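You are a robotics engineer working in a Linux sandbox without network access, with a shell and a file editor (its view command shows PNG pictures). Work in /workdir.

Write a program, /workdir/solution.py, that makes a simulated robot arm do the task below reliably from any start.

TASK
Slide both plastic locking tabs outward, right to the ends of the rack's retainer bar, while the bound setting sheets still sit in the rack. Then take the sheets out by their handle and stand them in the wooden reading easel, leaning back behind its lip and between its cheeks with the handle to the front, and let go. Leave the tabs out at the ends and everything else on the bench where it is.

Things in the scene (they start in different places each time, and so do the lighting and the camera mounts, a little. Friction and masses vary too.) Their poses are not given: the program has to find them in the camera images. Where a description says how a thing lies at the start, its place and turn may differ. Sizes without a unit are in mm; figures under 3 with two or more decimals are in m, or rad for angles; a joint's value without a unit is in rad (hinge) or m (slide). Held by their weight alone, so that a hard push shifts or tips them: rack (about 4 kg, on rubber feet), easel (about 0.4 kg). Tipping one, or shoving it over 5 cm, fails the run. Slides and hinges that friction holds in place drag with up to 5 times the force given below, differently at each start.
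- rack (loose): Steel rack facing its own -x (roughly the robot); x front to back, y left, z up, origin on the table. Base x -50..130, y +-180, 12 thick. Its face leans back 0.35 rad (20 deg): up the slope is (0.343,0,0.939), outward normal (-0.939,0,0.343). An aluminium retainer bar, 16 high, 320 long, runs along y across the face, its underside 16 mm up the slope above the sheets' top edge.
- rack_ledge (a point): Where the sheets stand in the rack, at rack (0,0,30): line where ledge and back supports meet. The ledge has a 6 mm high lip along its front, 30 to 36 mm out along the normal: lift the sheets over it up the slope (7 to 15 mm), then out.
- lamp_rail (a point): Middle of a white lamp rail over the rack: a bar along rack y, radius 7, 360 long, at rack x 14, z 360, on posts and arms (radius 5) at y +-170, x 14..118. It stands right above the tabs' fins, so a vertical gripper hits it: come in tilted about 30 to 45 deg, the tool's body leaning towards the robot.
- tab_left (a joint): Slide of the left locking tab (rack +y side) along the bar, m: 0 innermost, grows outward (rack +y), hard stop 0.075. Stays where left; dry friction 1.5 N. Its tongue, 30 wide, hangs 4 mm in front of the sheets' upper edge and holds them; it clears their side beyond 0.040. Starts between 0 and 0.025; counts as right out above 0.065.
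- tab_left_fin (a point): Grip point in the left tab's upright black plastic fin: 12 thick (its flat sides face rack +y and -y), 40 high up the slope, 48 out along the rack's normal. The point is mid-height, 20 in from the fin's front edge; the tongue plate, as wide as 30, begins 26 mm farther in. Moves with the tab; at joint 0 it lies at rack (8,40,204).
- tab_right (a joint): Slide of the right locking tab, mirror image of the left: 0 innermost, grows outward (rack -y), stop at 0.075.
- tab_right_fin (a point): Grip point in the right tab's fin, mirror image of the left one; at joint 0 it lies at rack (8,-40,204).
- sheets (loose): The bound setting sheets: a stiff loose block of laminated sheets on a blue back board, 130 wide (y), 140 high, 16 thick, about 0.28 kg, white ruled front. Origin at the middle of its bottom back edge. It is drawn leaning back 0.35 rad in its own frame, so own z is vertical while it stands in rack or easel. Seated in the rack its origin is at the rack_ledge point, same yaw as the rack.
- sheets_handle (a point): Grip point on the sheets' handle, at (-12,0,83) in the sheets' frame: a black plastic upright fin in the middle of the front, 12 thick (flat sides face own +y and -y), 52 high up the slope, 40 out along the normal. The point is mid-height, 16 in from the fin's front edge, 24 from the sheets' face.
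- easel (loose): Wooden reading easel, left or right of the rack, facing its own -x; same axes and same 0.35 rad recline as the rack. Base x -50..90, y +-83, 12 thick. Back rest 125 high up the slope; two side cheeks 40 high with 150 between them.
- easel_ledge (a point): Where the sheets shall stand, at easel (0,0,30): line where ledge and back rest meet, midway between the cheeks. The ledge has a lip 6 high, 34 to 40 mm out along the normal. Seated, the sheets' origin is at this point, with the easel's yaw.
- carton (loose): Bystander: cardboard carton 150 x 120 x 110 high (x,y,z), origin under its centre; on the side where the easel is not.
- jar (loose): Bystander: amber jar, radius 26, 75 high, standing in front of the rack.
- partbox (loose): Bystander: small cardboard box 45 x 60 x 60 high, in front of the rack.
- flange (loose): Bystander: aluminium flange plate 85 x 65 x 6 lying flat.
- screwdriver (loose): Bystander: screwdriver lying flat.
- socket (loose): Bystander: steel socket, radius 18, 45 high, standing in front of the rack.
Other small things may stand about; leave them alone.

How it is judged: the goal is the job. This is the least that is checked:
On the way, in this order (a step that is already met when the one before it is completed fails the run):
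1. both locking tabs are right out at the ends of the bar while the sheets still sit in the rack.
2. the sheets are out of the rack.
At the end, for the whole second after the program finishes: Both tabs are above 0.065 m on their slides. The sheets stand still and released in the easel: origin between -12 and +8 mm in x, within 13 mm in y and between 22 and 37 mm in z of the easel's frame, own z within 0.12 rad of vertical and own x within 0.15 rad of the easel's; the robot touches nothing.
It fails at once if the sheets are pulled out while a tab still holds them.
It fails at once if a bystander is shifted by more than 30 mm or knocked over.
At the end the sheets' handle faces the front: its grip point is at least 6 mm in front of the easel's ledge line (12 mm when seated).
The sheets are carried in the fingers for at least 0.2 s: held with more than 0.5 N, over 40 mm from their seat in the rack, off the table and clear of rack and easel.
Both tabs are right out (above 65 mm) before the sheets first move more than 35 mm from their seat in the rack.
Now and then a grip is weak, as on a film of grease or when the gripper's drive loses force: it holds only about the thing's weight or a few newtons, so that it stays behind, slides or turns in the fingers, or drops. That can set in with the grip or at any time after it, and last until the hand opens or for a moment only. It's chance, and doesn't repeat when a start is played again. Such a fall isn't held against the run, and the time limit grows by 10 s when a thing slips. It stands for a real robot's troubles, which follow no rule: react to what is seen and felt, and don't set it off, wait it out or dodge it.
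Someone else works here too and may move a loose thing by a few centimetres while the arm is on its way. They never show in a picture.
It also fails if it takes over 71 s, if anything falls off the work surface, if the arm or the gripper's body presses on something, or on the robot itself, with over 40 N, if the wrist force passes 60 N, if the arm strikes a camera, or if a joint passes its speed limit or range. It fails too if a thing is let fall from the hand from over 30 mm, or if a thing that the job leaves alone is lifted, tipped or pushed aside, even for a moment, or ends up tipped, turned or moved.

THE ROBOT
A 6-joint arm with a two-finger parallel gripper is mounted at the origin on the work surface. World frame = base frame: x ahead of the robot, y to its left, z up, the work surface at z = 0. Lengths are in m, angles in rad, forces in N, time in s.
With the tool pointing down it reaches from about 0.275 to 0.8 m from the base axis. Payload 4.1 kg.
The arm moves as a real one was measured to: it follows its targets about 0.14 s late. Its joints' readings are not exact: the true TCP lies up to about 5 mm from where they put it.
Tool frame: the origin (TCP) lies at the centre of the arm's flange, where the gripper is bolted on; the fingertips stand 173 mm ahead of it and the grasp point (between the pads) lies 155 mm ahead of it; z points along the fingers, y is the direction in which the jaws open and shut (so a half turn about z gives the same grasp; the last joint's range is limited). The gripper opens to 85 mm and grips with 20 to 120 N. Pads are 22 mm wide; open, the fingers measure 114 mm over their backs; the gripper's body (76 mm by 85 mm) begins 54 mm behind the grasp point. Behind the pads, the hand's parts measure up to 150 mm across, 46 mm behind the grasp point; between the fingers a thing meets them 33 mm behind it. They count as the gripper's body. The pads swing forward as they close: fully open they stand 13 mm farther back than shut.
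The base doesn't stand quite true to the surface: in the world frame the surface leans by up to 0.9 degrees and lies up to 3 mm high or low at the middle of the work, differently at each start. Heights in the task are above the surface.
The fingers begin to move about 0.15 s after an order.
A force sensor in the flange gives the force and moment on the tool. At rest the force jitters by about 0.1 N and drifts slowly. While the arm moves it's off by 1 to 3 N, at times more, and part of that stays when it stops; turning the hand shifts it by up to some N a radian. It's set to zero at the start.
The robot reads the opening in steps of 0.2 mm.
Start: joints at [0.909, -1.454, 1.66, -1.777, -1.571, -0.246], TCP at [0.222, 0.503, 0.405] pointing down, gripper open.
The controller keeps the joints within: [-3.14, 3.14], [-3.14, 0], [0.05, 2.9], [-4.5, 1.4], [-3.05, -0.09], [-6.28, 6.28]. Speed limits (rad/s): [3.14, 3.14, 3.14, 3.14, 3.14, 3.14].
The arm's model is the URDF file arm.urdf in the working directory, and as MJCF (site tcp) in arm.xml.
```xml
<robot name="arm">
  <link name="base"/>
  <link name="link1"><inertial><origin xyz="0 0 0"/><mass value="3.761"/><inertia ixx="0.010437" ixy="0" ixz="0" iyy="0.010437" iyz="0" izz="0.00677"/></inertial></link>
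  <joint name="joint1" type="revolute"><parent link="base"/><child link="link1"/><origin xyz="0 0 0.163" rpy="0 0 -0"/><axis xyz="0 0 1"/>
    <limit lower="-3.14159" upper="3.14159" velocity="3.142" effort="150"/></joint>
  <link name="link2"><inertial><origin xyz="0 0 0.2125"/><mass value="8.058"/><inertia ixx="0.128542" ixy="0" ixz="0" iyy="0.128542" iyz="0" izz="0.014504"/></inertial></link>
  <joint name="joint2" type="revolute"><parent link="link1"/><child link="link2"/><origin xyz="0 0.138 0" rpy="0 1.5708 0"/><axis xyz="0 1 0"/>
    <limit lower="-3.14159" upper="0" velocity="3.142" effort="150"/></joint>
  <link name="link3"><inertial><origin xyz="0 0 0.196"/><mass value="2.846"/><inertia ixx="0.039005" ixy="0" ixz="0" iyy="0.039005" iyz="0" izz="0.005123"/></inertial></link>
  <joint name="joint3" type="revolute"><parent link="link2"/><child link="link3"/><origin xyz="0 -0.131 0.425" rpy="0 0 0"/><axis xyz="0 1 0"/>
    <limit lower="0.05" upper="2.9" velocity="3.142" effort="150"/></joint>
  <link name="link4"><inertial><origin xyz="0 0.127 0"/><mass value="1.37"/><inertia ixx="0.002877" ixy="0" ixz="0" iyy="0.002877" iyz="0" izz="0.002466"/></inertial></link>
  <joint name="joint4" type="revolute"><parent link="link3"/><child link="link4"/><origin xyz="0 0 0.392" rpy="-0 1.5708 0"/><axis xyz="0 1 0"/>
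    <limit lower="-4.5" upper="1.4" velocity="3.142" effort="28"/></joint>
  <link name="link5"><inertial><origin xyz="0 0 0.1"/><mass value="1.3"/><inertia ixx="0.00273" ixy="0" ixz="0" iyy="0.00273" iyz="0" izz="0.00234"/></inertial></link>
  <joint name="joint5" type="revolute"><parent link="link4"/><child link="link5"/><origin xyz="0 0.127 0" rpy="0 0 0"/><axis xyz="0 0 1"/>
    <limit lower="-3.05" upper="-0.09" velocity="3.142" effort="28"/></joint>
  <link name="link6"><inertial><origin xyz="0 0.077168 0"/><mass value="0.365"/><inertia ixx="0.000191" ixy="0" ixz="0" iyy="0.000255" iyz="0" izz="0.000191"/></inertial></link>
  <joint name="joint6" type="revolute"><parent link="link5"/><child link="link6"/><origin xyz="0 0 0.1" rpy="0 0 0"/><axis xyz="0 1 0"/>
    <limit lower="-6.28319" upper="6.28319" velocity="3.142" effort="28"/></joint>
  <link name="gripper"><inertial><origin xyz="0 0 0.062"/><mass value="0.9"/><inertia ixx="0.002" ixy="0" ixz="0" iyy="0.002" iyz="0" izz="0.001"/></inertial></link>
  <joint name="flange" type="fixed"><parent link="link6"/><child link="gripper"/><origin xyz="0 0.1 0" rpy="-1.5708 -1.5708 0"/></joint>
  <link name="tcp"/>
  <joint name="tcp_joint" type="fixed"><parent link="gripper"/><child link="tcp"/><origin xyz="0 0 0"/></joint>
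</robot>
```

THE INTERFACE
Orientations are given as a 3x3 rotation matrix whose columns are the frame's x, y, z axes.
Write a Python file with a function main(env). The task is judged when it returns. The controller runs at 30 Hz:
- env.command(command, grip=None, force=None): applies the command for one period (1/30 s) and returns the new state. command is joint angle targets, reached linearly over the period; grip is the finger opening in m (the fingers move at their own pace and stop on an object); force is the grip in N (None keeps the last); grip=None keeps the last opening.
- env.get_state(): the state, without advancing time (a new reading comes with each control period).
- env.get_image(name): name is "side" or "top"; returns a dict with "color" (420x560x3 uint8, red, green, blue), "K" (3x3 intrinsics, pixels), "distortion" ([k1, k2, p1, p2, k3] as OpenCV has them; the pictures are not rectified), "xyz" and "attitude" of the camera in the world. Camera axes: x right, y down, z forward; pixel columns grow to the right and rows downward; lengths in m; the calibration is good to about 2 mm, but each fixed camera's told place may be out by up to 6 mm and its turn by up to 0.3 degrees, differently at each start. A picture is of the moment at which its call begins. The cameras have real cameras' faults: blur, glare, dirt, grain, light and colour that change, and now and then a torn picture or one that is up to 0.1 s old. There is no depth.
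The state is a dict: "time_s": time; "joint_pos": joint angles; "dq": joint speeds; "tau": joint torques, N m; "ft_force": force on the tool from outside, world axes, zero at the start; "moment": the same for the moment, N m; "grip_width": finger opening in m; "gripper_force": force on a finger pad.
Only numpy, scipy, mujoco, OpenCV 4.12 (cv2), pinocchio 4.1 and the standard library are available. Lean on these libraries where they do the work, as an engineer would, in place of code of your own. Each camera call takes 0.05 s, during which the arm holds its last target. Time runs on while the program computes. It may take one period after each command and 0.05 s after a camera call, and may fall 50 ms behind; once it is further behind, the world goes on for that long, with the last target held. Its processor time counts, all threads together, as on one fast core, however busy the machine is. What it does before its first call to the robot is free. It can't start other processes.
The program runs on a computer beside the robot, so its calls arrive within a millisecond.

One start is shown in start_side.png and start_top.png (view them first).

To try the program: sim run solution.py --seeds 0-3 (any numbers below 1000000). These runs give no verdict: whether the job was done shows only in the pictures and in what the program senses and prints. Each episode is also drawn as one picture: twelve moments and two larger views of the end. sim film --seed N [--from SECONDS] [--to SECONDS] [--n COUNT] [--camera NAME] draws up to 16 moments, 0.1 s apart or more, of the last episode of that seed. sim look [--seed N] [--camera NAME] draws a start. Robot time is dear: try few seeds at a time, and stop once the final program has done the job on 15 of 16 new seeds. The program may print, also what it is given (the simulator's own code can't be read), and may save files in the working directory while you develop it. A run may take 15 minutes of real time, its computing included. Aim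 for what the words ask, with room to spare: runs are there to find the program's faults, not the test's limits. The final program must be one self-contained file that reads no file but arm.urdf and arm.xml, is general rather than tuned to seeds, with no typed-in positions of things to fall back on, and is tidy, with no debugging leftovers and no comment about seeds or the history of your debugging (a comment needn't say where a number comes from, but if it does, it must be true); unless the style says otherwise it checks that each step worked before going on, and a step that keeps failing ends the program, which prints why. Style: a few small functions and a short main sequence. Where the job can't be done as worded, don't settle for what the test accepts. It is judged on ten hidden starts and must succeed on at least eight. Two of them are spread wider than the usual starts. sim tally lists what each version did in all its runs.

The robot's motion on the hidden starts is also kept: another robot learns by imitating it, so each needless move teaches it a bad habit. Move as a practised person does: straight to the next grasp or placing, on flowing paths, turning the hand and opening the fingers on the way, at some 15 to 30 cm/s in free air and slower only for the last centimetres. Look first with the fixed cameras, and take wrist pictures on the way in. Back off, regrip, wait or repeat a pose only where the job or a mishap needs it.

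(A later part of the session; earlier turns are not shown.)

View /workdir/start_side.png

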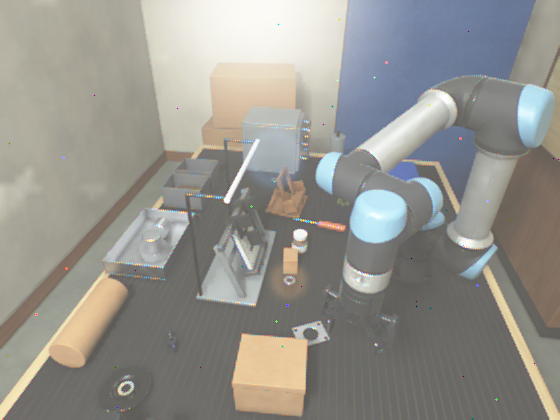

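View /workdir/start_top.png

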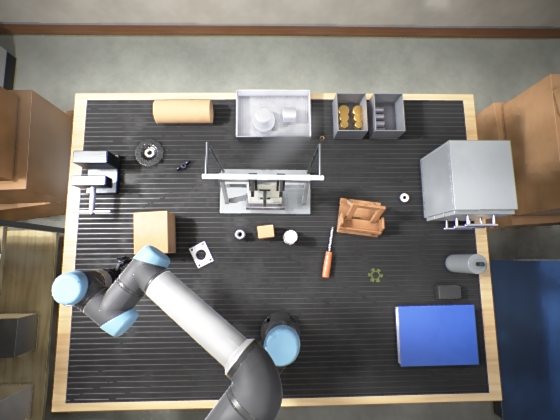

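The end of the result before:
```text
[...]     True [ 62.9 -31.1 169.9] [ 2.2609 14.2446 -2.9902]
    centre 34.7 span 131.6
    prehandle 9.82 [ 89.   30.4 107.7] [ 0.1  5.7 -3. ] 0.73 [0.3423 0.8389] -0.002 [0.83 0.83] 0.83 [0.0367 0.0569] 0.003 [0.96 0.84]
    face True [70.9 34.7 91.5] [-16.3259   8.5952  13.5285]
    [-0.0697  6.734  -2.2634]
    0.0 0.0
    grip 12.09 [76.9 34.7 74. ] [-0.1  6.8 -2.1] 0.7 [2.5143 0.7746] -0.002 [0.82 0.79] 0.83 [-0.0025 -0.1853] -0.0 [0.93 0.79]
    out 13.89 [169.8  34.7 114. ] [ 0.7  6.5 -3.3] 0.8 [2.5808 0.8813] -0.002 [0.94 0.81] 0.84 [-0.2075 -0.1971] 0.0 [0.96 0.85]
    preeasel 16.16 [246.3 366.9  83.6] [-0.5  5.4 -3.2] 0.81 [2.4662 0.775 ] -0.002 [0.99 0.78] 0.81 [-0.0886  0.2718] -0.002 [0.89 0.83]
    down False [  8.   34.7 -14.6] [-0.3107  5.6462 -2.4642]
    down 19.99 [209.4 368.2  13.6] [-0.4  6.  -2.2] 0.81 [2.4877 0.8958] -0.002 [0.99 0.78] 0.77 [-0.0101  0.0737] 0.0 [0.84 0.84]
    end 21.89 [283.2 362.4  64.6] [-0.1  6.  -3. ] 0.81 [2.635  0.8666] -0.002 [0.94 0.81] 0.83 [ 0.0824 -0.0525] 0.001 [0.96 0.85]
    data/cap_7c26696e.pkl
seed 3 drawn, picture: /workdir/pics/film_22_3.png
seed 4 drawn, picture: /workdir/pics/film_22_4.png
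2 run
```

View /workdir/pics/film_22_3.png

```bash
cd /workdir; cat > tr.py <<'E'
import sys,pickle
exec(open('vis.py').read()); exec(open('arm.py').read())
np.set_printoptions(precision=1,suppress=True,linewidth=200,floatmode='fixed')
class D:
    def get_state(s): return {'joint_pos':np.zeros(6)}
a=Arm(D())
rows,imgs,notes=pickle.load(open(sys.argv[1],'rb')); t0,t1=map(float,sys.argv[2:4]); k=int(sys.argv[4]); T=notes[int(sys.argv[5]) if len(sys.argv)>5 else 0]@SLOPE
F=np.array([-1,1,1])
for r in [r for r in rows if t0<=r['time_s']<=t1][::k]:
    print('%.2f'%r['time_s'],apply(inv(T),a.fk(r['cmd'])[:3,3])*1000*F,apply(inv(T),a.fk(r['joint_pos'])[:3,3])*1000*F,r['ft_force']@T[:3,:3]*F,r['moment']@T[:3,:3]*100,'%.1f %.1f'%(r['grip_width']*1000,r['gripper_force']))
E
python tr.py data/r3.pkl 0 9 3; echo;  python tr.py data/r4.pkl 3.5 11 2
```

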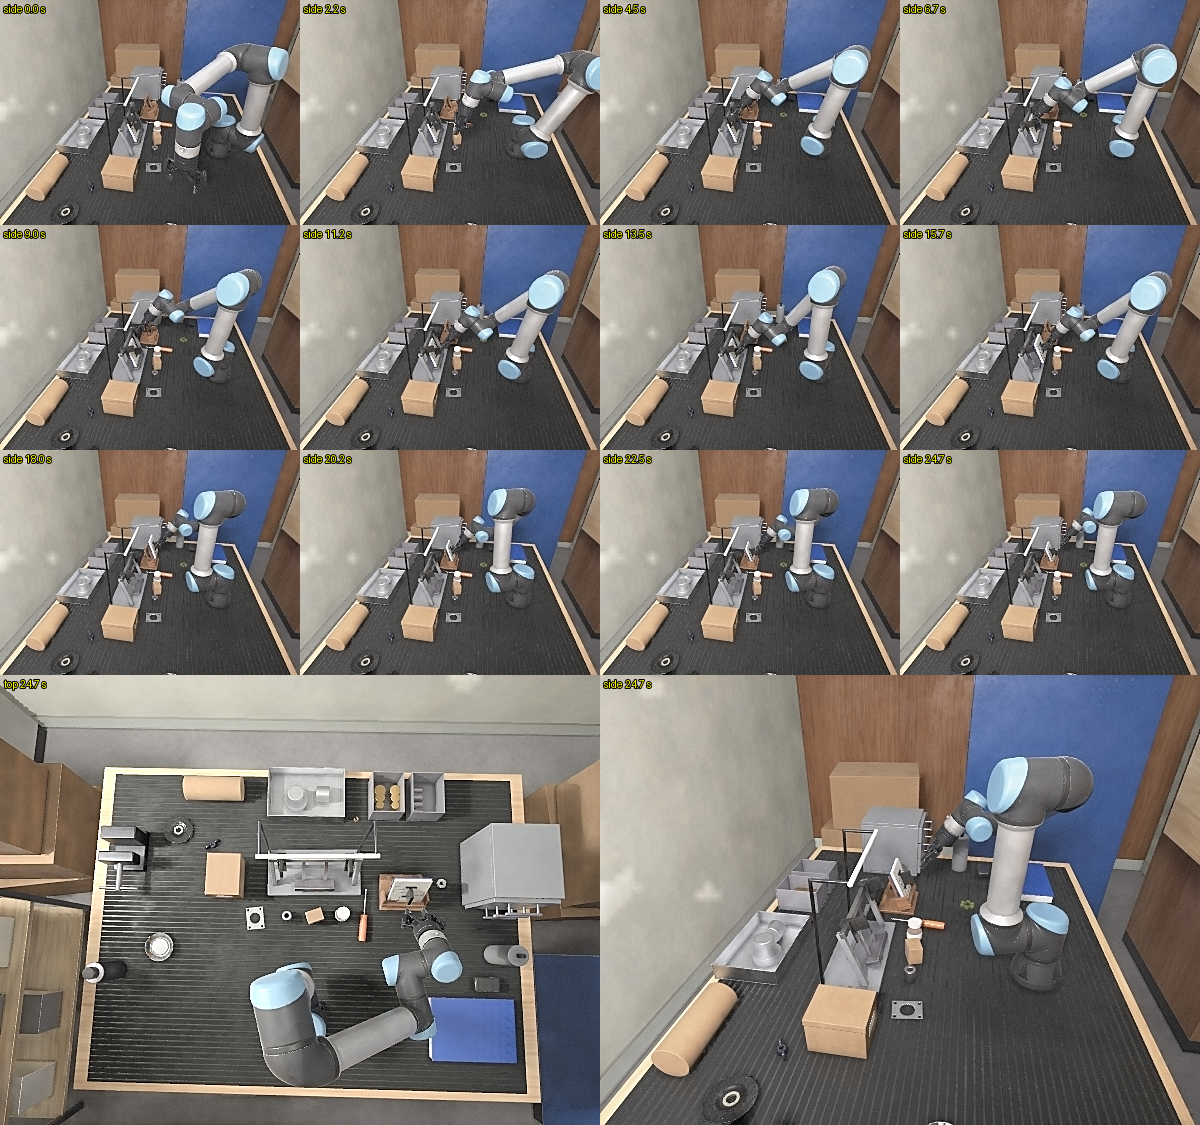

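```text
0.72 [334.8 530.4 115.5] [334.8 530.4 115.5] [-0.1 -0.1 -0.0] [-0.2  0.6 -0.2] 85.4 0.0
0.82 [334.1 528.6 115.8] [334.7 530.3 115.6] [-0.0  0.3 -0.4] [2.0 1.3 0.9] 85.4 0.0
0.93 [330.8 520.3 117.0] [334.1 528.6 115.7] [ 0.0  0.6 -1.0] [7.4 3.3 2.2] 75.4 0.0
1.02 [323.9 502.8 119.7] [331.3 521.8 116.8] [ 0.6  2.0 -0.8] [11.8  6.0  5.0] 61.5 0.0
1.12 [314.4 478.8 123.3] [325.3 507.1 119.1] [-0.7  1.0 -1.9] [8.3 7.7 2.9] 46.6 0.0
1.23 [304.2 453.1 127.1] [316.8 485.9 122.5] [ 0.3 -0.1 -0.9] [-0.0 10.0  0.7] 30.9 0.0
1.32 [294.0 427.3 131.0] [307.0 461.3 126.3] [ 0.3 -0.2  0.4] [-5.7 12.4 -1.8] 14.9 0.0
1.43 [283.8 401.5 134.9] [296.9 435.8 130.2] [-0.8 -0.2  1.3] [-7.9 17.3 -3.3] 0.7 0.0
1.52 [273.6 375.7 138.7] [286.7 410.1 134.1] [ 0.7 -1.9 -1.0] [-10.3  21.7  -3.8] 0.0 0.0
1.62 [263.4 349.9 142.6] [276.5 384.4 137.9] [ 1.1 -0.8  0.1] [-12.0  27.3  -4.9] 0.0 0.0
1.73 [253.2 324.1 146.4] [266.3 358.6 141.8] [-1.5 -1.5  2.3] [-13.2  31.5  -6.2] 0.0 0.0
1.82 [243.0 298.3 150.3] [256.1 332.8 145.6] [ 0.1 -1.0  0.5] [-13.8  37.3  -5.1] 0.0 0.0
1.93 [232.8 272.6 154.2] [245.9 307.0 149.4] [-1.0 -1.8 -0.5] [-14.9  41.5  -5.5] 0.0 0.0
2.02 [222.6 246.8 158.0] [235.7 281.3 153.3] [ 1.5 -0.2  0.4] [-15.4  47.1  -7.1] 0.0 0.0
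2.12 [212.4 221.0 161.9] [225.5 255.5 157.1] [ 0.6 -1.1  0.9] [-16.1  52.0  -6.3] 0.0 0.0
2.23 [202.2 195.2 165.8] [215.3 229.8 160.9] [-0.4 -1.2  0.9] [-14.5  57.7  -6.3] 0.0 0.0
2.33 [192.0 169.4 169.6] [205.1 204.0 164.7] [-1.3 -0.8  0.9] [-14.3  61.6  -6.0] 0.0 0.0
2.42 [181.8 143.6 173.5] [194.9 178.3 168.5] [ 0.3 -2.6  1.6] [-13.9  67.5  -7.0] 0.0 0.0
2.52 [171.6 117.8 177.3] [184.7 152.6 172.4] [ 1.5 -1.8  0.3] [-12.8  71.0  -6.1] 0.0 0.0
2.62 [161.4  92.0 181.2] [174.5 126.8 176.2] [-2.4 -1.6 -1.1] [-10.7  76.1  -5.6] 0.0 0.0
2.73 [151.2  66.2 185.1] [164.2 101.1 180.0] [-1.2 -1.5  0.6] [-9.1 79.8 -5.8] 0.0 0.0
2.83 [141.2  40.9 188.9] [154.0  75.3 184.0] [ 0.4 -0.6  0.9] [-7.9 84.2 -4.7] 0.0 0.0
2.92 [132.6  19.1 192.1] [144.1  50.0 187.8] [-0.0 -2.4 -0.7] [-8.0 87.9 -7.3] 0.0 0.0
3.02 [127.2   5.6 194.2] [135.4  27.6 191.0] [ 0.3 -3.4  0.5] [ -9.5  89.6 -11.7] 0.0 0.0
3.12 [125.2   0.6 194.9] [129.4  11.8 193.2] [ 1.2 -2.2 -0.6] [-10.0  91.3 -13.8] 0.0 0.0
3.23 [125.0  -0.0 195.0] [126.4   3.7 194.3] [ 0.1 -3.5  0.6] [ -5.9  94.1 -10.5] 0.0 0.0
3.42 [123.8   0.0 194.5] [125.0   0.2 194.9] [ 0.7 -2.0 -0.2] [-1.1 96.3 -3.7] 0.0 0.0
3.52 [117.2   0.0 191.8] [123.7   0.1 194.6] [ 1.0 -2.3  0.4] [-0.9 98.0 -2.5] 0.0 0.0
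3.62 [106.5  -0.0 187.5] [118.5  -0.0 192.6] [ 1.1 -3.0  0.1] [-0.6 98.6 -4.1] 0.0 0.0
3.73 [ 95.3   0.0 183.0] [109.5  -0.1 189.0] [ 0.5 -1.4  1.4] [-1.3 95.8 -2.5] 0.0 0.0
3.83 [ 84.2   0.0 178.5] [ 98.9  -0.1 184.7] [-0.0 -2.2  0.5] [-1.0 95.9 -3.5] 0.0 0.0
3.92 [ 73.2   0.0 174.1] [ 87.9  -0.1 180.2] [-0.0 -1.7  1.8] [-1.0 95.7 -3.3] 0.0 0.0
4.03 [ 65.3   0.0 170.9] [ 77.1  -0.1 175.8] [ 0.0 -3.0  0.6] [-1.3 94.3 -3.4] 0.0 0.0
4.12 [ 63.1   0.0 170.0] [ 68.7  -0.1 172.2] [-0.2 -2.6  0.5] [-1.2 93.5 -4.1] 0.0 0.0
4.22 [ 63.0   0.4 170.0] [ 64.6   0.0 170.5] [-0.0 -2.1  0.8] [-1.0 94.7 -4.0] 0.0 0.0
4.33 [ 63.0   5.3 170.0] [ 63.4   0.6 170.1] [ 0.7 -3.1  0.2] [-4.2 95.8 -8.1] 0.0 0.0
4.42 [ 63.0  16.0 170.0] [ 63.1   4.5 170.0] [ 0.6 -3.1  0.7] [ -6.0  94.9 -11.2] 0.0 0.0
4.53 [ 63.0  28.0 170.0] [ 63.0  13.2 170.0] [ 0.4 -2.9  0.9] [-3.3 95.4 -7.7] 0.0 0.0
4.62 [ 63.0  40.0 170.0] [ 62.9  24.2 170.0] [ 1.1 -1.9  0.5] [-1.4 96.0 -3.6] 0.0 0.0
4.72 [ 63.0  52.0 170.0] [ 62.9  36.1 170.0] [-0.1 -2.2  0.2] [-0.7 95.6 -3.9] 0.0 0.0
4.83 [ 63.0  64.0 170.0] [ 62.9  47.6 170.0] [ 0.8 -7.8 -0.0] [ -81.4  103.9 -121.4] -0.0 2.9
4.92 [ 63.0  74.9 170.0] [ 62.9  59.4 170.0] [ 1.2 -8.6 -0.6] [ -77.9  123.3 -117.1] -0.0 2.9
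5.03 [ 63.0  81.0 170.0] [ 63.0  70.3 170.0] [ 1.7 -8.3  0.5] [ -73.8  130.8 -109.8] -0.0 2.9
5.12 [ 63.0  83.3 170.0] [ 63.0  77.7 170.1] [ 3.0 -8.1  1.2] [ -71.1  131.4 -105.1] -0.0 2.8
5.22 [ 63.0  85.3 170.0] [ 63.0  81.6 170.1] [ 4.1 -8.5  0.9] [ -72.2  133.3 -104.9] -0.0 2.8
5.33 [ 63.0  87.3 170.0] [ 63.0  84.1 170.1] [ 4.0 -8.3  1.6] [ -72.3  135.6 -106.9] -0.0 2.8
5.42 [ 63.0  89.3 170.0] [ 63.0  86.1 170.1] [ 4.8 -8.0  1.5] [ -71.8  139.4 -106.3] -0.0 2.8
5.53 [ 63.0  91.3 170.0] [ 63.0  88.2 170.1] [ 4.3 -8.2  1.3] [ -72.2  141.7 -105.9] -0.0 2.8
5.62 [ 63.0  93.3 170.0] [ 63.0  90.2 170.1] [ 4.7 -8.4  1.5] [ -71.6  144.1 -105.2] -0.0 2.8
5.72 [ 63.0  95.3 170.0] [ 63.0  92.2 170.1] [ 5.4 -8.7  2.7] [ -71.8  146.5 -105.0] -0.0 2.8
5.83 [ 63.0  97.3 170.0] [ 63.0  94.2 170.1] [ 5.1 -8.0  1.9] [ -72.4  148.8 -104.8] -0.0 2.8
5.92 [ 63.0  99.3 170.0] [ 63.0  96.2 170.2] [ 6.6 -7.7  1.0] [ -71.9  152.6 -104.3] -0.0 2.8
6.03 [ 63.0 101.3 170.0] [ 63.0  98.2 170.2] [ 6.3 -7.9  1.5] [ -71.5  150.4 -104.0] -0.0 2.8
6.12 [ 63.0 103.3 170.0] [ 63.0 100.2 170.2] [ 5.8 -8.1  1.5] [ -72.6  149.3 -104.4] -0.0 2.8
6.22 [ 63.1 100.8 170.2] [ 63.1 101.1 170.2] [  7.2 -18.1   1.3] [-214.9  175.8 -311.1] -0.0 8.0
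6.33 [ 63.1 100.8 170.2] [ 63.1 100.6 170.2] [  5.8 -10.0   1.5] [-101.3  160.7 -147.0] -0.0 3.8
6.42 [ 63.1 100.8 170.2] [ 63.1 100.4 170.2] [ 5.0 -7.7  1.3] [-69.0 152.2 -99.7] -0.0 2.6
6.53 [ 63.1 100.8 170.2] [ 63.1 100.4 170.2] [ 4.9 -7.0  1.4] [-62.0 149.3 -90.4] -0.0 2.4
6.62 [ 63.1 100.3 170.2] [ 63.1 100.4 170.2] [ 4.8 -6.8  1.1] [-60.2 147.7 -87.1] -0.0 2.3
6.72 [ 63.1  95.5 170.2] [ 63.1 100.0 170.2] [-0.0 -1.8  0.8] [ 0.6 97.6 -1.3] -0.0 0.1
6.83 [ 63.0  84.8 170.1] [ 63.1  96.2 170.2] [ 0.4 -1.6 -0.4] [ 5.0 96.2  4.3] 0.0 0.0
6.92 [ 63.0  72.8 170.1] [ 63.0  87.6 170.1] [-0.0 -1.5  0.4] [ 2.3 96.3  1.2] 0.0 0.0
7.03 [ 63.0  60.8 170.1] [ 63.0  76.5 170.1] [-0.7 -2.9  0.2] [ 0.5 95.6 -2.3] 0.0 0.0
7.12 [ 63.0  48.8 170.1] [ 63.0  64.7 170.1] [-1.2 -1.9 -0.8] [-0.4 95.8 -2.1] 0.0 0.0
7.22 [ 63.0  36.8 170.1] [ 63.0  52.8 170.1] [-1.1 -1.6  0.4] [-0.3 95.6 -1.9] 0.0 0.0
7.33 [ 63.0  24.8 170.1] [ 62.9  40.8 170.1] [ 0.3 -2.7  0.7] [-1.0 95.3 -3.0] 0.0 0.0
7.42 [ 63.0  12.8 170.1] [ 62.9  28.8 170.1] [ 0.0 -1.2  0.0] [-0.9 96.4 -2.3] 0.0 0.0
7.53 [ 63.0   0.8 170.1] [ 62.9  16.8 170.1] [-1.0 -2.1  0.3] [-0.8 95.7 -2.4] 0.0 0.0
7.62 [ 63.0 -11.2 170.1] [ 62.9   4.8 170.1] [-0.4 -1.5  0.2] [-0.4 96.2 -2.3] 0.0 0.0
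7.72 [ 63.0 -23.2 170.1] [ 62.9  -7.2 170.1] [ 0.4 -3.1  0.4] [-0.5 96.3 -3.6] 0.0 0.0
7.83 [ 63.0 -35.2 170.0] [ 62.9 -19.2 170.1] [ 0.7 -2.9  0.8] [-0.4 95.9 -2.5] 0.0 0.0
7.92 [ 63.0 -47.2 170.0] [ 62.9 -31.2 170.1] [ 1.1 -2.0  1.3] [-0.5 95.6 -1.6] 0.0 0.0
8.03 [ 63.0 -59.2 170.0] [ 62.9 -42.9 170.0] [0.6 2.1 1.4] [52.4 91.7 77.1] -0.0 1.9
8.12 [ 63.0 -70.9 170.0] [ 62.9 -54.8 169.9] [-1.7  1.3  0.4] [52.7 81.6 78.8] -0.0 1.9
8.22 [ 63.0 -79.2 170.0] [ 62.8 -66.3 169.9] [-2.8  1.9 -0.7] [49.8 69.0 76.7] -0.0 1.9
8.32 [ 63.0 -82.5 170.0] [ 62.8 -75.3 169.9] [-3.4  0.8 -0.3] [45.7 63.1 70.3] -0.0 1.8
8.43 [ 63.0 -84.5 170.0] [ 62.9 -80.4 169.9] [-3.4  0.5  0.1] [45.1 58.4 70.6] -0.0 1.7
8.53 [ 63.0 -86.5 170.0] [ 62.9 -83.2 169.9] [-3.7  1.6 -0.5] [46.7 60.2 72.8] -0.0 1.7
8.62 [ 63.0 -88.5 170.0] [ 62.9 -85.4 169.9] [-3.7  2.0 -0.4] [46.5 60.0 73.2] -0.0 1.7
8.72 [ 63.0 -90.5 170.0] [ 62.9 -87.4 169.9] [-3.5  2.0 -0.2] [47.2 62.2 73.8] -0.0 1.7
8.82 [ 63.0 -92.5 170.0] [ 62.9 -89.5 169.9] [-2.6  2.0 -0.7] [47.0 63.5 74.2] -0.0 1.7
8.93 [ 63.0 -94.5 170.0] [ 62.9 -91.4 169.9] [-3.5  6.8 -0.6] [121.4  61.4 183.3] -0.0 4.4

3.52 [110.2   0.0 189.0] [120.8   0.1 193.5] [ 1.2  6.3 -2.6] [ 17.5 102.0  11.9] 0.0 0.0
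3.59 [102.7   0.0 186.0] [115.8   0.0 191.5] [-0.0  6.8 -2.6] [ 17.7 101.1  11.8] 0.0 0.0
3.66 [ 95.3   0.0 183.0] [109.5  -0.0 189.0] [ 0.3  7.1 -4.0] [ 19.6 100.0  13.3] 0.0 0.0
3.73 [ 87.9   0.0 180.0] [102.5  -0.0 186.1] [ 0.1  5.9 -0.9] [ 16.9 100.3  11.1] 0.0 0.0
3.79 [ 80.5   0.0 177.0] [ 95.2  -0.0 183.1] [ 0.2  6.8 -2.7] [ 17.6 100.8  11.1] 0.0 0.0
3.86 [ 73.2   0.0 174.1] [ 87.9  -0.0 180.1] [ 0.4  6.0 -3.1] [ 18.0 100.0  12.1] 0.0 0.0
3.92 [ 67.3   0.0 171.7] [ 80.6  -0.0 177.2] [ 0.1  6.2 -3.3] [17.6 98.3 11.8] 0.0 0.0
3.99 [ 64.0   0.0 170.4] [ 73.9  -0.0 174.4] [-0.6  5.3 -3.7] [17.7 96.9 12.8] 0.0 0.0
4.06 [ 63.1   0.0 170.0] [ 68.7  -0.0 172.2] [-0.3  6.5 -3.8] [17.8 97.5 11.7] 0.0 0.0
4.12 [ 63.0   0.1 170.0] [ 65.5  -0.0 170.8] [-0.8  6.2 -3.0] [16.8 96.9 11.5] 0.0 0.0
4.19 [ 63.0   1.3 170.0] [ 64.1   0.0 170.3] [-0.1  4.9 -3.3] [15.9 98.8 10.0] 0.0 0.0
4.26 [ 63.0   5.3 170.0] [ 63.4   0.6 170.1] [-0.3  5.4 -3.3] [13.6 98.2  6.4] 0.0 0.0
4.33 [ 63.0  12.1 170.0] [ 63.1   2.6 170.0] [-0.6  4.8 -3.2] [11.6 98.1  3.9] 0.0 0.0
4.39 [ 63.0  20.0 170.0] [ 63.0   6.9 170.0] [-0.2  5.3 -3.8] [13.7 99.4  6.1] 0.0 0.0
4.46 [ 63.0  28.0 170.0] [ 63.0  13.1 170.0] [-0.4  5.1 -3.8] [15.0 99.4  7.8] 0.0 0.0
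4.53 [ 63.0  36.0 170.0] [ 63.0  20.4 170.0] [-0.6  6.1 -3.2] [15.4 99.0  9.8] 0.0 0.0
4.59 [ 63.0  44.0 170.0] [ 62.9  28.1 170.0] [-0.5  6.5 -3.5] [17.2 98.7 10.9] 0.0 0.0
4.66 [ 63.0  52.0 170.0] [ 62.9  36.0 170.0] [-1.8  6.3 -3.1] [16.2 99.6 11.0] 0.0 0.0
4.72 [ 63.0  60.0 170.0] [ 62.9  43.7 170.0] [-0.3 -0.6 -3.0] [ -69.6  110.2 -114.0] -0.0 3.1
4.79 [ 63.0  67.9 170.0] [ 62.9  51.4 170.0] [ 1.7 -2.0 -1.6] [ -72.2  130.7 -112.9] -0.0 3.1
4.86 [ 63.0  74.9 170.0] [ 62.9  59.3 169.9] [ 1.7  0.5 -2.3] [ -69.8  147.8 -110.2] -0.0 3.1
4.92 [ 63.0  79.6 170.0] [ 62.9  66.8 169.9] [ 2.5  0.6 -3.7] [ -65.7  156.5 -105.6] -0.0 3.1
4.99 [ 63.0  81.9 170.0] [ 63.0  73.1 169.9] [ 2.5  0.3 -4.4] [ -63.7  159.9 -101.3] -0.0 3.0
5.06 [ 63.0  83.3 170.0] [ 63.0  77.6 169.9] [ 2.9  1.0 -4.6] [-62.4 159.9 -99.5] -0.0 3.0
5.12 [ 63.0  84.7 170.0] [ 63.0  80.4 169.9] [ 2.8  0.7 -4.6] [ -62.8  159.7 -100.3] -0.0 3.0
5.19 [ 63.0  86.0 170.0] [ 63.0  82.4 169.9] [ 2.9  0.2 -3.9] [ -64.0  158.4 -101.0] -0.0 2.9
5.26 [ 63.0  87.3 170.0] [ 63.0  84.0 169.9] [ 2.9 -0.6 -3.4] [ -65.1  161.3 -102.5] -0.0 2.9
5.33 [ 63.0  88.7 170.0] [ 63.0  85.4 169.9] [ 3.3  0.1 -3.7] [ -64.9  164.3 -102.2] -0.0 2.9
5.39 [ 63.0  90.0 170.0] [ 63.0  86.7 169.9] [ 4.1  0.1 -3.9] [ -63.8  166.5 -101.8] -0.0 2.9
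5.46 [ 63.0  91.3 170.0] [ 63.0  88.1 169.9] [ 3.3  0.0 -3.8] [ -64.3  167.0 -101.1] -0.0 2.9
5.53 [ 63.0  92.7 170.0] [ 63.0  89.4 169.9] [ 3.3 -0.2 -4.2] [ -65.2  170.0 -101.6] -0.0 2.9
5.59 [ 63.0  94.0 170.0] [ 63.0  90.7 169.8] [ 3.1  0.6 -3.9] [ -63.5  171.8 -101.4] -0.0 2.9
5.66 [ 63.0  95.3 170.0] [ 63.0  92.1 169.8] [ 3.9  0.8 -4.6] [ -64.2  175.1 -101.2] -0.0 2.9
5.72 [ 63.0  96.7 170.0] [ 63.0  93.4 169.8] [ 3.8 -0.0 -3.4] [ -63.9  175.5 -101.2] -0.0 2.9
5.79 [ 63.0  98.0 170.0] [ 63.0  94.8 169.8] [ 4.3  0.1 -3.9] [ -62.8  178.3 -101.3] -0.0 2.9
5.86 [ 63.0  99.3 170.0] [ 63.0  96.1 169.8] [ 3.9 -0.4 -4.2] [ -64.8  177.4 -100.8] -0.0 2.9
5.92 [ 63.0 100.7 170.0] [ 63.0  97.4 169.8] [ 4.3 -0.5 -4.3] [ -64.1  181.9 -102.4] -0.0 2.9
5.99 [ 63.0 102.0 170.0] [ 63.0  98.7 169.8] [ 4.2 -0.2 -4.1] [ -64.4  182.0 -101.3] -0.0 3.0
6.06 [ 63.0 103.3 170.0] [ 63.0 100.0 169.8] [ 4.3 -4.9 -4.7] [-140.6  196.6 -210.5] -0.0 5.7
6.12 [ 63.0 104.7 170.0] [ 62.9 100.5 169.8] [  7.3 -14.0  -4.7] [-259.7  232.0 -380.8] -0.0 9.9
6.19 [ 62.9 100.5 169.8] [ 62.8 101.1 169.9] [ 2.0 -9.3 -4.3] [-199.4  148.6 -300.1] -0.0 7.9
6.26 [ 62.9 100.5 169.8] [ 62.8 100.6 169.9] [ 1.8 -2.5 -3.0] [ -99.5  133.2 -156.7] -0.0 4.2
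6.33 [ 62.9 100.5 169.8] [ 62.8 100.4 169.8] [ 0.9  0.9 -3.0] [-47.5 116.3 -81.9] -0.0 2.3
6.39 [ 62.9 100.5 169.8] [ 62.9 100.3 169.8] [ 0.6  2.2 -2.6] [-29.4 107.6 -55.2] -0.0 1.6
6.46 [ 62.9 100.5 169.8] [ 62.9 100.2 169.8] [ 0.6  2.5 -2.7] [-21.9 104.0 -45.8] -0.0 1.4
6.53 [ 62.9 100.5 169.8] [ 62.9 100.2 169.8] [ 0.1  2.6 -2.8] [-20.2 102.2 -43.2] -0.0 1.3
6.59 [ 62.9 100.1 169.8] [ 62.9 100.2 169.8] [ 0.4  3.1 -2.6] [-18.3 101.5 -40.0] -0.0 1.3
6.66 [ 62.9  97.6 169.8] [ 62.9 100.1 169.8] [ 0.1  4.7 -2.7] [ 7.3 97.3 -2.8] -0.0 0.4
6.72 [ 62.9  92.1 169.8] [ 62.9  99.1 169.8] [-0.4  6.8 -3.0] [21.9 97.4 18.1] -0.0 0.0
6.79 [ 62.9  84.5 169.8] [ 62.9  96.0 169.8] [-0.0  7.2 -3.9] [23.5 98.6 19.8] 0.0 0.0
6.86 [ 62.9  76.5 169.8] [ 62.9  90.7 169.8] [ 0.0  7.3 -3.5] [22.5 99.1 17.6] 0.0 0.0
6.92 [ 63.0  68.5 169.8] [ 62.9  83.8 169.8] [-0.6  7.7 -2.2] [19.8 99.3 13.9] 0.0 0.0
6.99 [ 63.0  60.5 169.8] [ 62.9  76.2 169.8] [-1.6  7.2 -2.2] [20.4 98.1 14.1] 0.0 0.0
7.06 [ 63.0  52.5 169.8] [ 62.9  68.4 169.8] [-0.3  6.2 -2.3] [19.2 97.6 13.5] 0.0 0.0
7.12 [ 63.0  44.5 169.9] [ 62.9  60.5 169.9] [-1.2  6.2 -3.8] [20.2 98.5 13.2] 0.0 0.0
7.19 [ 63.0  36.5 169.9] [ 62.9  52.5 169.8] [-0.6  6.1 -3.2] [19.5 98.6 13.4] 0.0 0.0
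7.26 [ 63.0  28.5 169.9] [ 62.9  44.5 169.9] [ 0.0  7.0 -2.7] [19.3 98.3 12.7] 0.0 0.0
7.33 [ 63.0  20.5 169.9] [ 62.9  36.5 169.9] [-1.2  7.4 -2.0] [20.1 99.0 14.0] 0.0 0.0
7.39 [ 63.0  12.5 169.9] [ 62.9  28.5 169.9] [-0.4  6.3 -3.1] [19.5 99.0 13.6] 0.0 0.0
7.46 [ 63.0   4.5 169.9] [ 62.9  20.5 169.9] [-0.1  7.3 -2.7] [19.6 99.5 13.6] 0.0 0.0
7.53 [ 63.0  -3.5 169.9] [ 62.9  12.5 169.9] [-0.6  6.5 -2.5] [19.5 98.9 13.6] 0.0 0.0
7.59 [ 63.0 -11.5 169.9] [ 62.9   4.5 169.9] [ 0.9  6.2 -2.8] [ 19.9 100.2  13.4] 0.0 0.0
7.66 [ 63.0 -19.5 169.9] [ 62.9  -3.5 170.0] [-0.4  8.0 -2.5] [20.1 98.8 13.0] 0.0 0.0
7.72 [ 63.0 -27.5 169.9] [ 62.9 -11.5 169.9] [-0.7  7.0 -2.7] [20.6 98.8 14.2] 0.0 0.0
7.79 [ 63.0 -35.5 169.9] [ 62.9 -19.5 169.9] [-1.6  6.6 -2.5] [19.3 98.4 14.0] 0.0 0.0
7.86 [ 63.0 -43.5 170.0] [ 62.9 -27.5 170.0] [-0.7  7.3 -2.3] [20.7 98.0 15.3] -0.0 0.2
7.92 [ 62.9 -31.1 169.9] [ 62.9 -34.8 170.0] [-0.4 14.5 -2.9] [112.2  90.5 152.5] -0.0 3.5
7.99 [ 62.9 -31.1 169.9] [ 62.9 -36.9 170.0] [-0.1  6.5 -3.0] [11.9 94.9  1.4] -0.0 0.0
8.06 [ 62.9 -31.1 169.9] [ 62.9 -34.2 169.9] [-0.9  6.5 -3.1] [21.1 98.6 15.8] 0.0 0.0
8.12 [ 62.9 -31.1 169.9] [ 62.9 -32.4 169.9] [-0.4  5.8 -3.2] [19.5 99.1 14.7] 0.0 0.0
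8.19 [ 62.9 -31.1 169.9] [ 62.9 -31.6 169.9] [-0.5  6.2 -3.2] [19.4 98.4 14.3] 0.0 0.0
8.26 [ 62.9 -31.1 169.9] [ 62.9 -31.3 169.9] [-0.8  6.8 -3.0] [18.5 98.6 13.6] 0.0 0.0
8.32 [ 62.9 -31.2 169.9] [ 62.9 -31.1 169.9] [-0.3  6.6 -3.0] [18.2 98.7 12.4] 0.0 0.0
8.39 [ 63.3 -32.7 169.6] [ 62.9 -31.2 169.9] [-0.5  6.9 -3.2] [19.0 97.7 14.1] 0.0 0.0
8.46 [ 64.5 -37.4 168.8] [ 63.1 -31.8 169.8] [ 0.2  7.0 -3.2] [22.4 97.5 17.8] 0.0 0.0
8.53 [ 66.4 -45.5 167.5] [ 63.7 -34.3 169.4] [-0.0  6.8 -3.9] [24.7 95.8 20.7] 0.0 0.0
8.59 [ 68.4 -53.5 166.1] [ 64.9 -39.0 168.6] [-6.4 13.3 -2.3] [116.4 -19.4 171.7] -0.0 3.4
8.66 [ 69.6 -58.4 165.3] [ 66.5 -45.5 167.6] [-7.1 13.1 -0.2] [111.2 -35.5 165.7] -0.0 3.4
8.72 [ 70.0 -59.9 165.0] [ 68.0 -51.7 166.6] [-6.1 13.2 -0.8] [106.7 -33.2 158.8] -0.0 3.4
8.79 [ 70.0 -60.0 165.0] [ 69.0 -55.8 166.0] [-6.0 12.9 -0.6] [104.9 -32.0 156.8] -0.0 3.3
8.86 [ 70.1 -59.6 164.7] [ 69.5 -57.9 165.6] [-6.0 12.3 -0.9] [105.4 -31.3 156.3] -0.0 3.2
8.93 [ 70.6 -57.0 163.1] [ 69.8 -58.6 165.4] [-5.8 12.6  0.5] [103.5 -44.4 155.5] -0.0 3.2
8.99 [ 71.9 -51.2 159.4] [ 70.1 -57.7 164.9] [-3.2 12.8  3.5] [ 97.4 -75.4 152.0] 6.0 3.2
9.06 [ 73.5 -43.4 154.5] [ 70.8 -54.5 163.1] [-2.7 12.1  4.5] [ 91.3 -78.2 149.3] 15.7 3.1
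9.12 [ 75.3 -35.0 149.2] [ 72.0 -49.2 159.3] [-0.2  5.8 -0.6] [26.0 74.7 27.5] 25.6 0.4
9.19 [ 77.0 -26.7 143.9] [ 73.6 -42.5 154.1] [ 0.7  5.7 -3.0] [14.8 99.0  8.8] 35.9 0.0
9.26 [ 78.8 -18.4 138.7] [ 75.2 -34.7 149.1] [-0.8  5.1 -2.6] [15.7 99.0  9.3] 39.8 0.0
9.32 [ 80.5 -10.1 133.4] [ 76.9 -26.6 143.9] [-0.0  6.1 -1.6] [16.3 97.7 11.0] 40.1 0.0
9.39 [ 82.3  -1.8 128.1] [ 78.6 -18.3 138.7] [-0.5  6.4 -2.3] [17.5 97.3 12.6] 40.1 0.0
9.46 [ 84.1   6.5 122.8] [ 80.4 -10.1 133.4] [-0.3  5.3 -1.9] [15.0 96.5 11.0] 40.1 0.0
9.53 [ 85.8  14.8 117.6] [ 82.1  -1.7 128.1] [-1.0  5.5 -2.4] [16.4 98.8 10.7] 40.1 0.0
9.59 [ 87.5  23.0 112.4] [ 83.9   6.6 122.8] [ 0.8  5.5 -2.1] [16.2 98.8 10.4] 40.1 0.0
9.66 [ 89.0  29.7 108.1] [ 85.6  14.8 117.6] [-0.3  5.9 -1.9] [18.8 98.6 13.6] 40.1 0.0
9.72 [ 89.8  33.5 105.7] [ 87.3  22.4 112.8] [ 0.1  6.6 -2.9] [ 20.0 102.6  16.3] 40.1 0.0
9.79 [ 90.0  34.6 105.0] [ 88.6  28.3 109.1] [-0.6  5.5 -2.5] [ 20.3 101.9  18.3] 40.1 0.0
9.96 [ 89.9  34.7 105.0] [ 89.8  34.1 105.4] [-0.2  5.6 -2.8] [17.4 99.8 13.8] 40.1 0.0
10.03 [ 89.1  34.7 104.4] [ 89.9  34.5 105.1] [ 0.2  5.9 -2.7] [17.0 99.4 12.2] 40.1 0.0
10.09 [ 86.4  34.7 102.4] [ 89.6  34.6 104.8] [ 0.2  5.8 -2.8] [17.1 98.8 11.8] 40.1 0.0
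10.16 [81.8 34.7 99.1] [ 88.1  34.7 103.8] [ 0.8  6.0 -2.5] [17.0 99.0 11.4] 40.1 0.0
10.22 [76.4 34.7 95.3] [ 85.2  34.7 101.8] [ 0.3  7.2 -2.2] [17.7 98.7 12.6] 40.1 0.0
10.29 [71.0 34.7 91.4] [81.0 34.7 98.8] [ 1.1  5.9 -2.5] [16.1 99.1 11.6] 40.1 0.0
10.36 [65.6 34.7 87.6] [76.1 34.7 95.3] [-0.5  6.4 -4.0] [ 17.1 100.0  11.6] 40.1 0.0
10.43 [60.5 34.7 83.9] [70.9 34.7 91.5] [20.9  6.5  6.7] [-16.6 154.6 -48.5] 40.1 10.9
10.49 [70.9 34.7 91.3] [67.0 34.5 91.1] [55.9  6.9 26.3] [ -45.5  254.9 -116.1] 40.1 28.8
10.56 [71.3 34.7 90.4] [68.2 34.6 91.7] [12.8  5.9  9.0] [-19.6  17.7 -31.1] 40.1 6.9
10.62 [72.0 34.7 88.2] [69.9 34.7 91.0] [-0.2  5.8 -3.2] [17.6 99.7 11.8] 40.1 0.0
10.69 [73.1 34.7 85.2] [71.1 34.7 89.6] [-0.2  5.9 -2.7] [17.7 96.6 12.3] 40.1 0.0
10.76 [74.1 34.7 82.0] [72.0 34.7 87.6] [-0.3  5.8 -3.0] [18.2 97.2 11.8] 40.1 0.0
10.82 [75.2 34.7 78.9] [73.1 34.7 84.9] [-0.7  5.8 -3.0] [17.4 97.3 12.8] 40.1 0.0
10.89 [76.1 34.7 76.2] [74.1 34.7 82.0] [ 0.4  6.8 -2.4] [19.8 98.4 13.8] 40.1 0.0
10.96 [76.7 34.7 74.6] [75.1 34.7 79.1] [-0.9  6.4 -2.3] [17.6 98.4 12.9] 40.1 0.0
```

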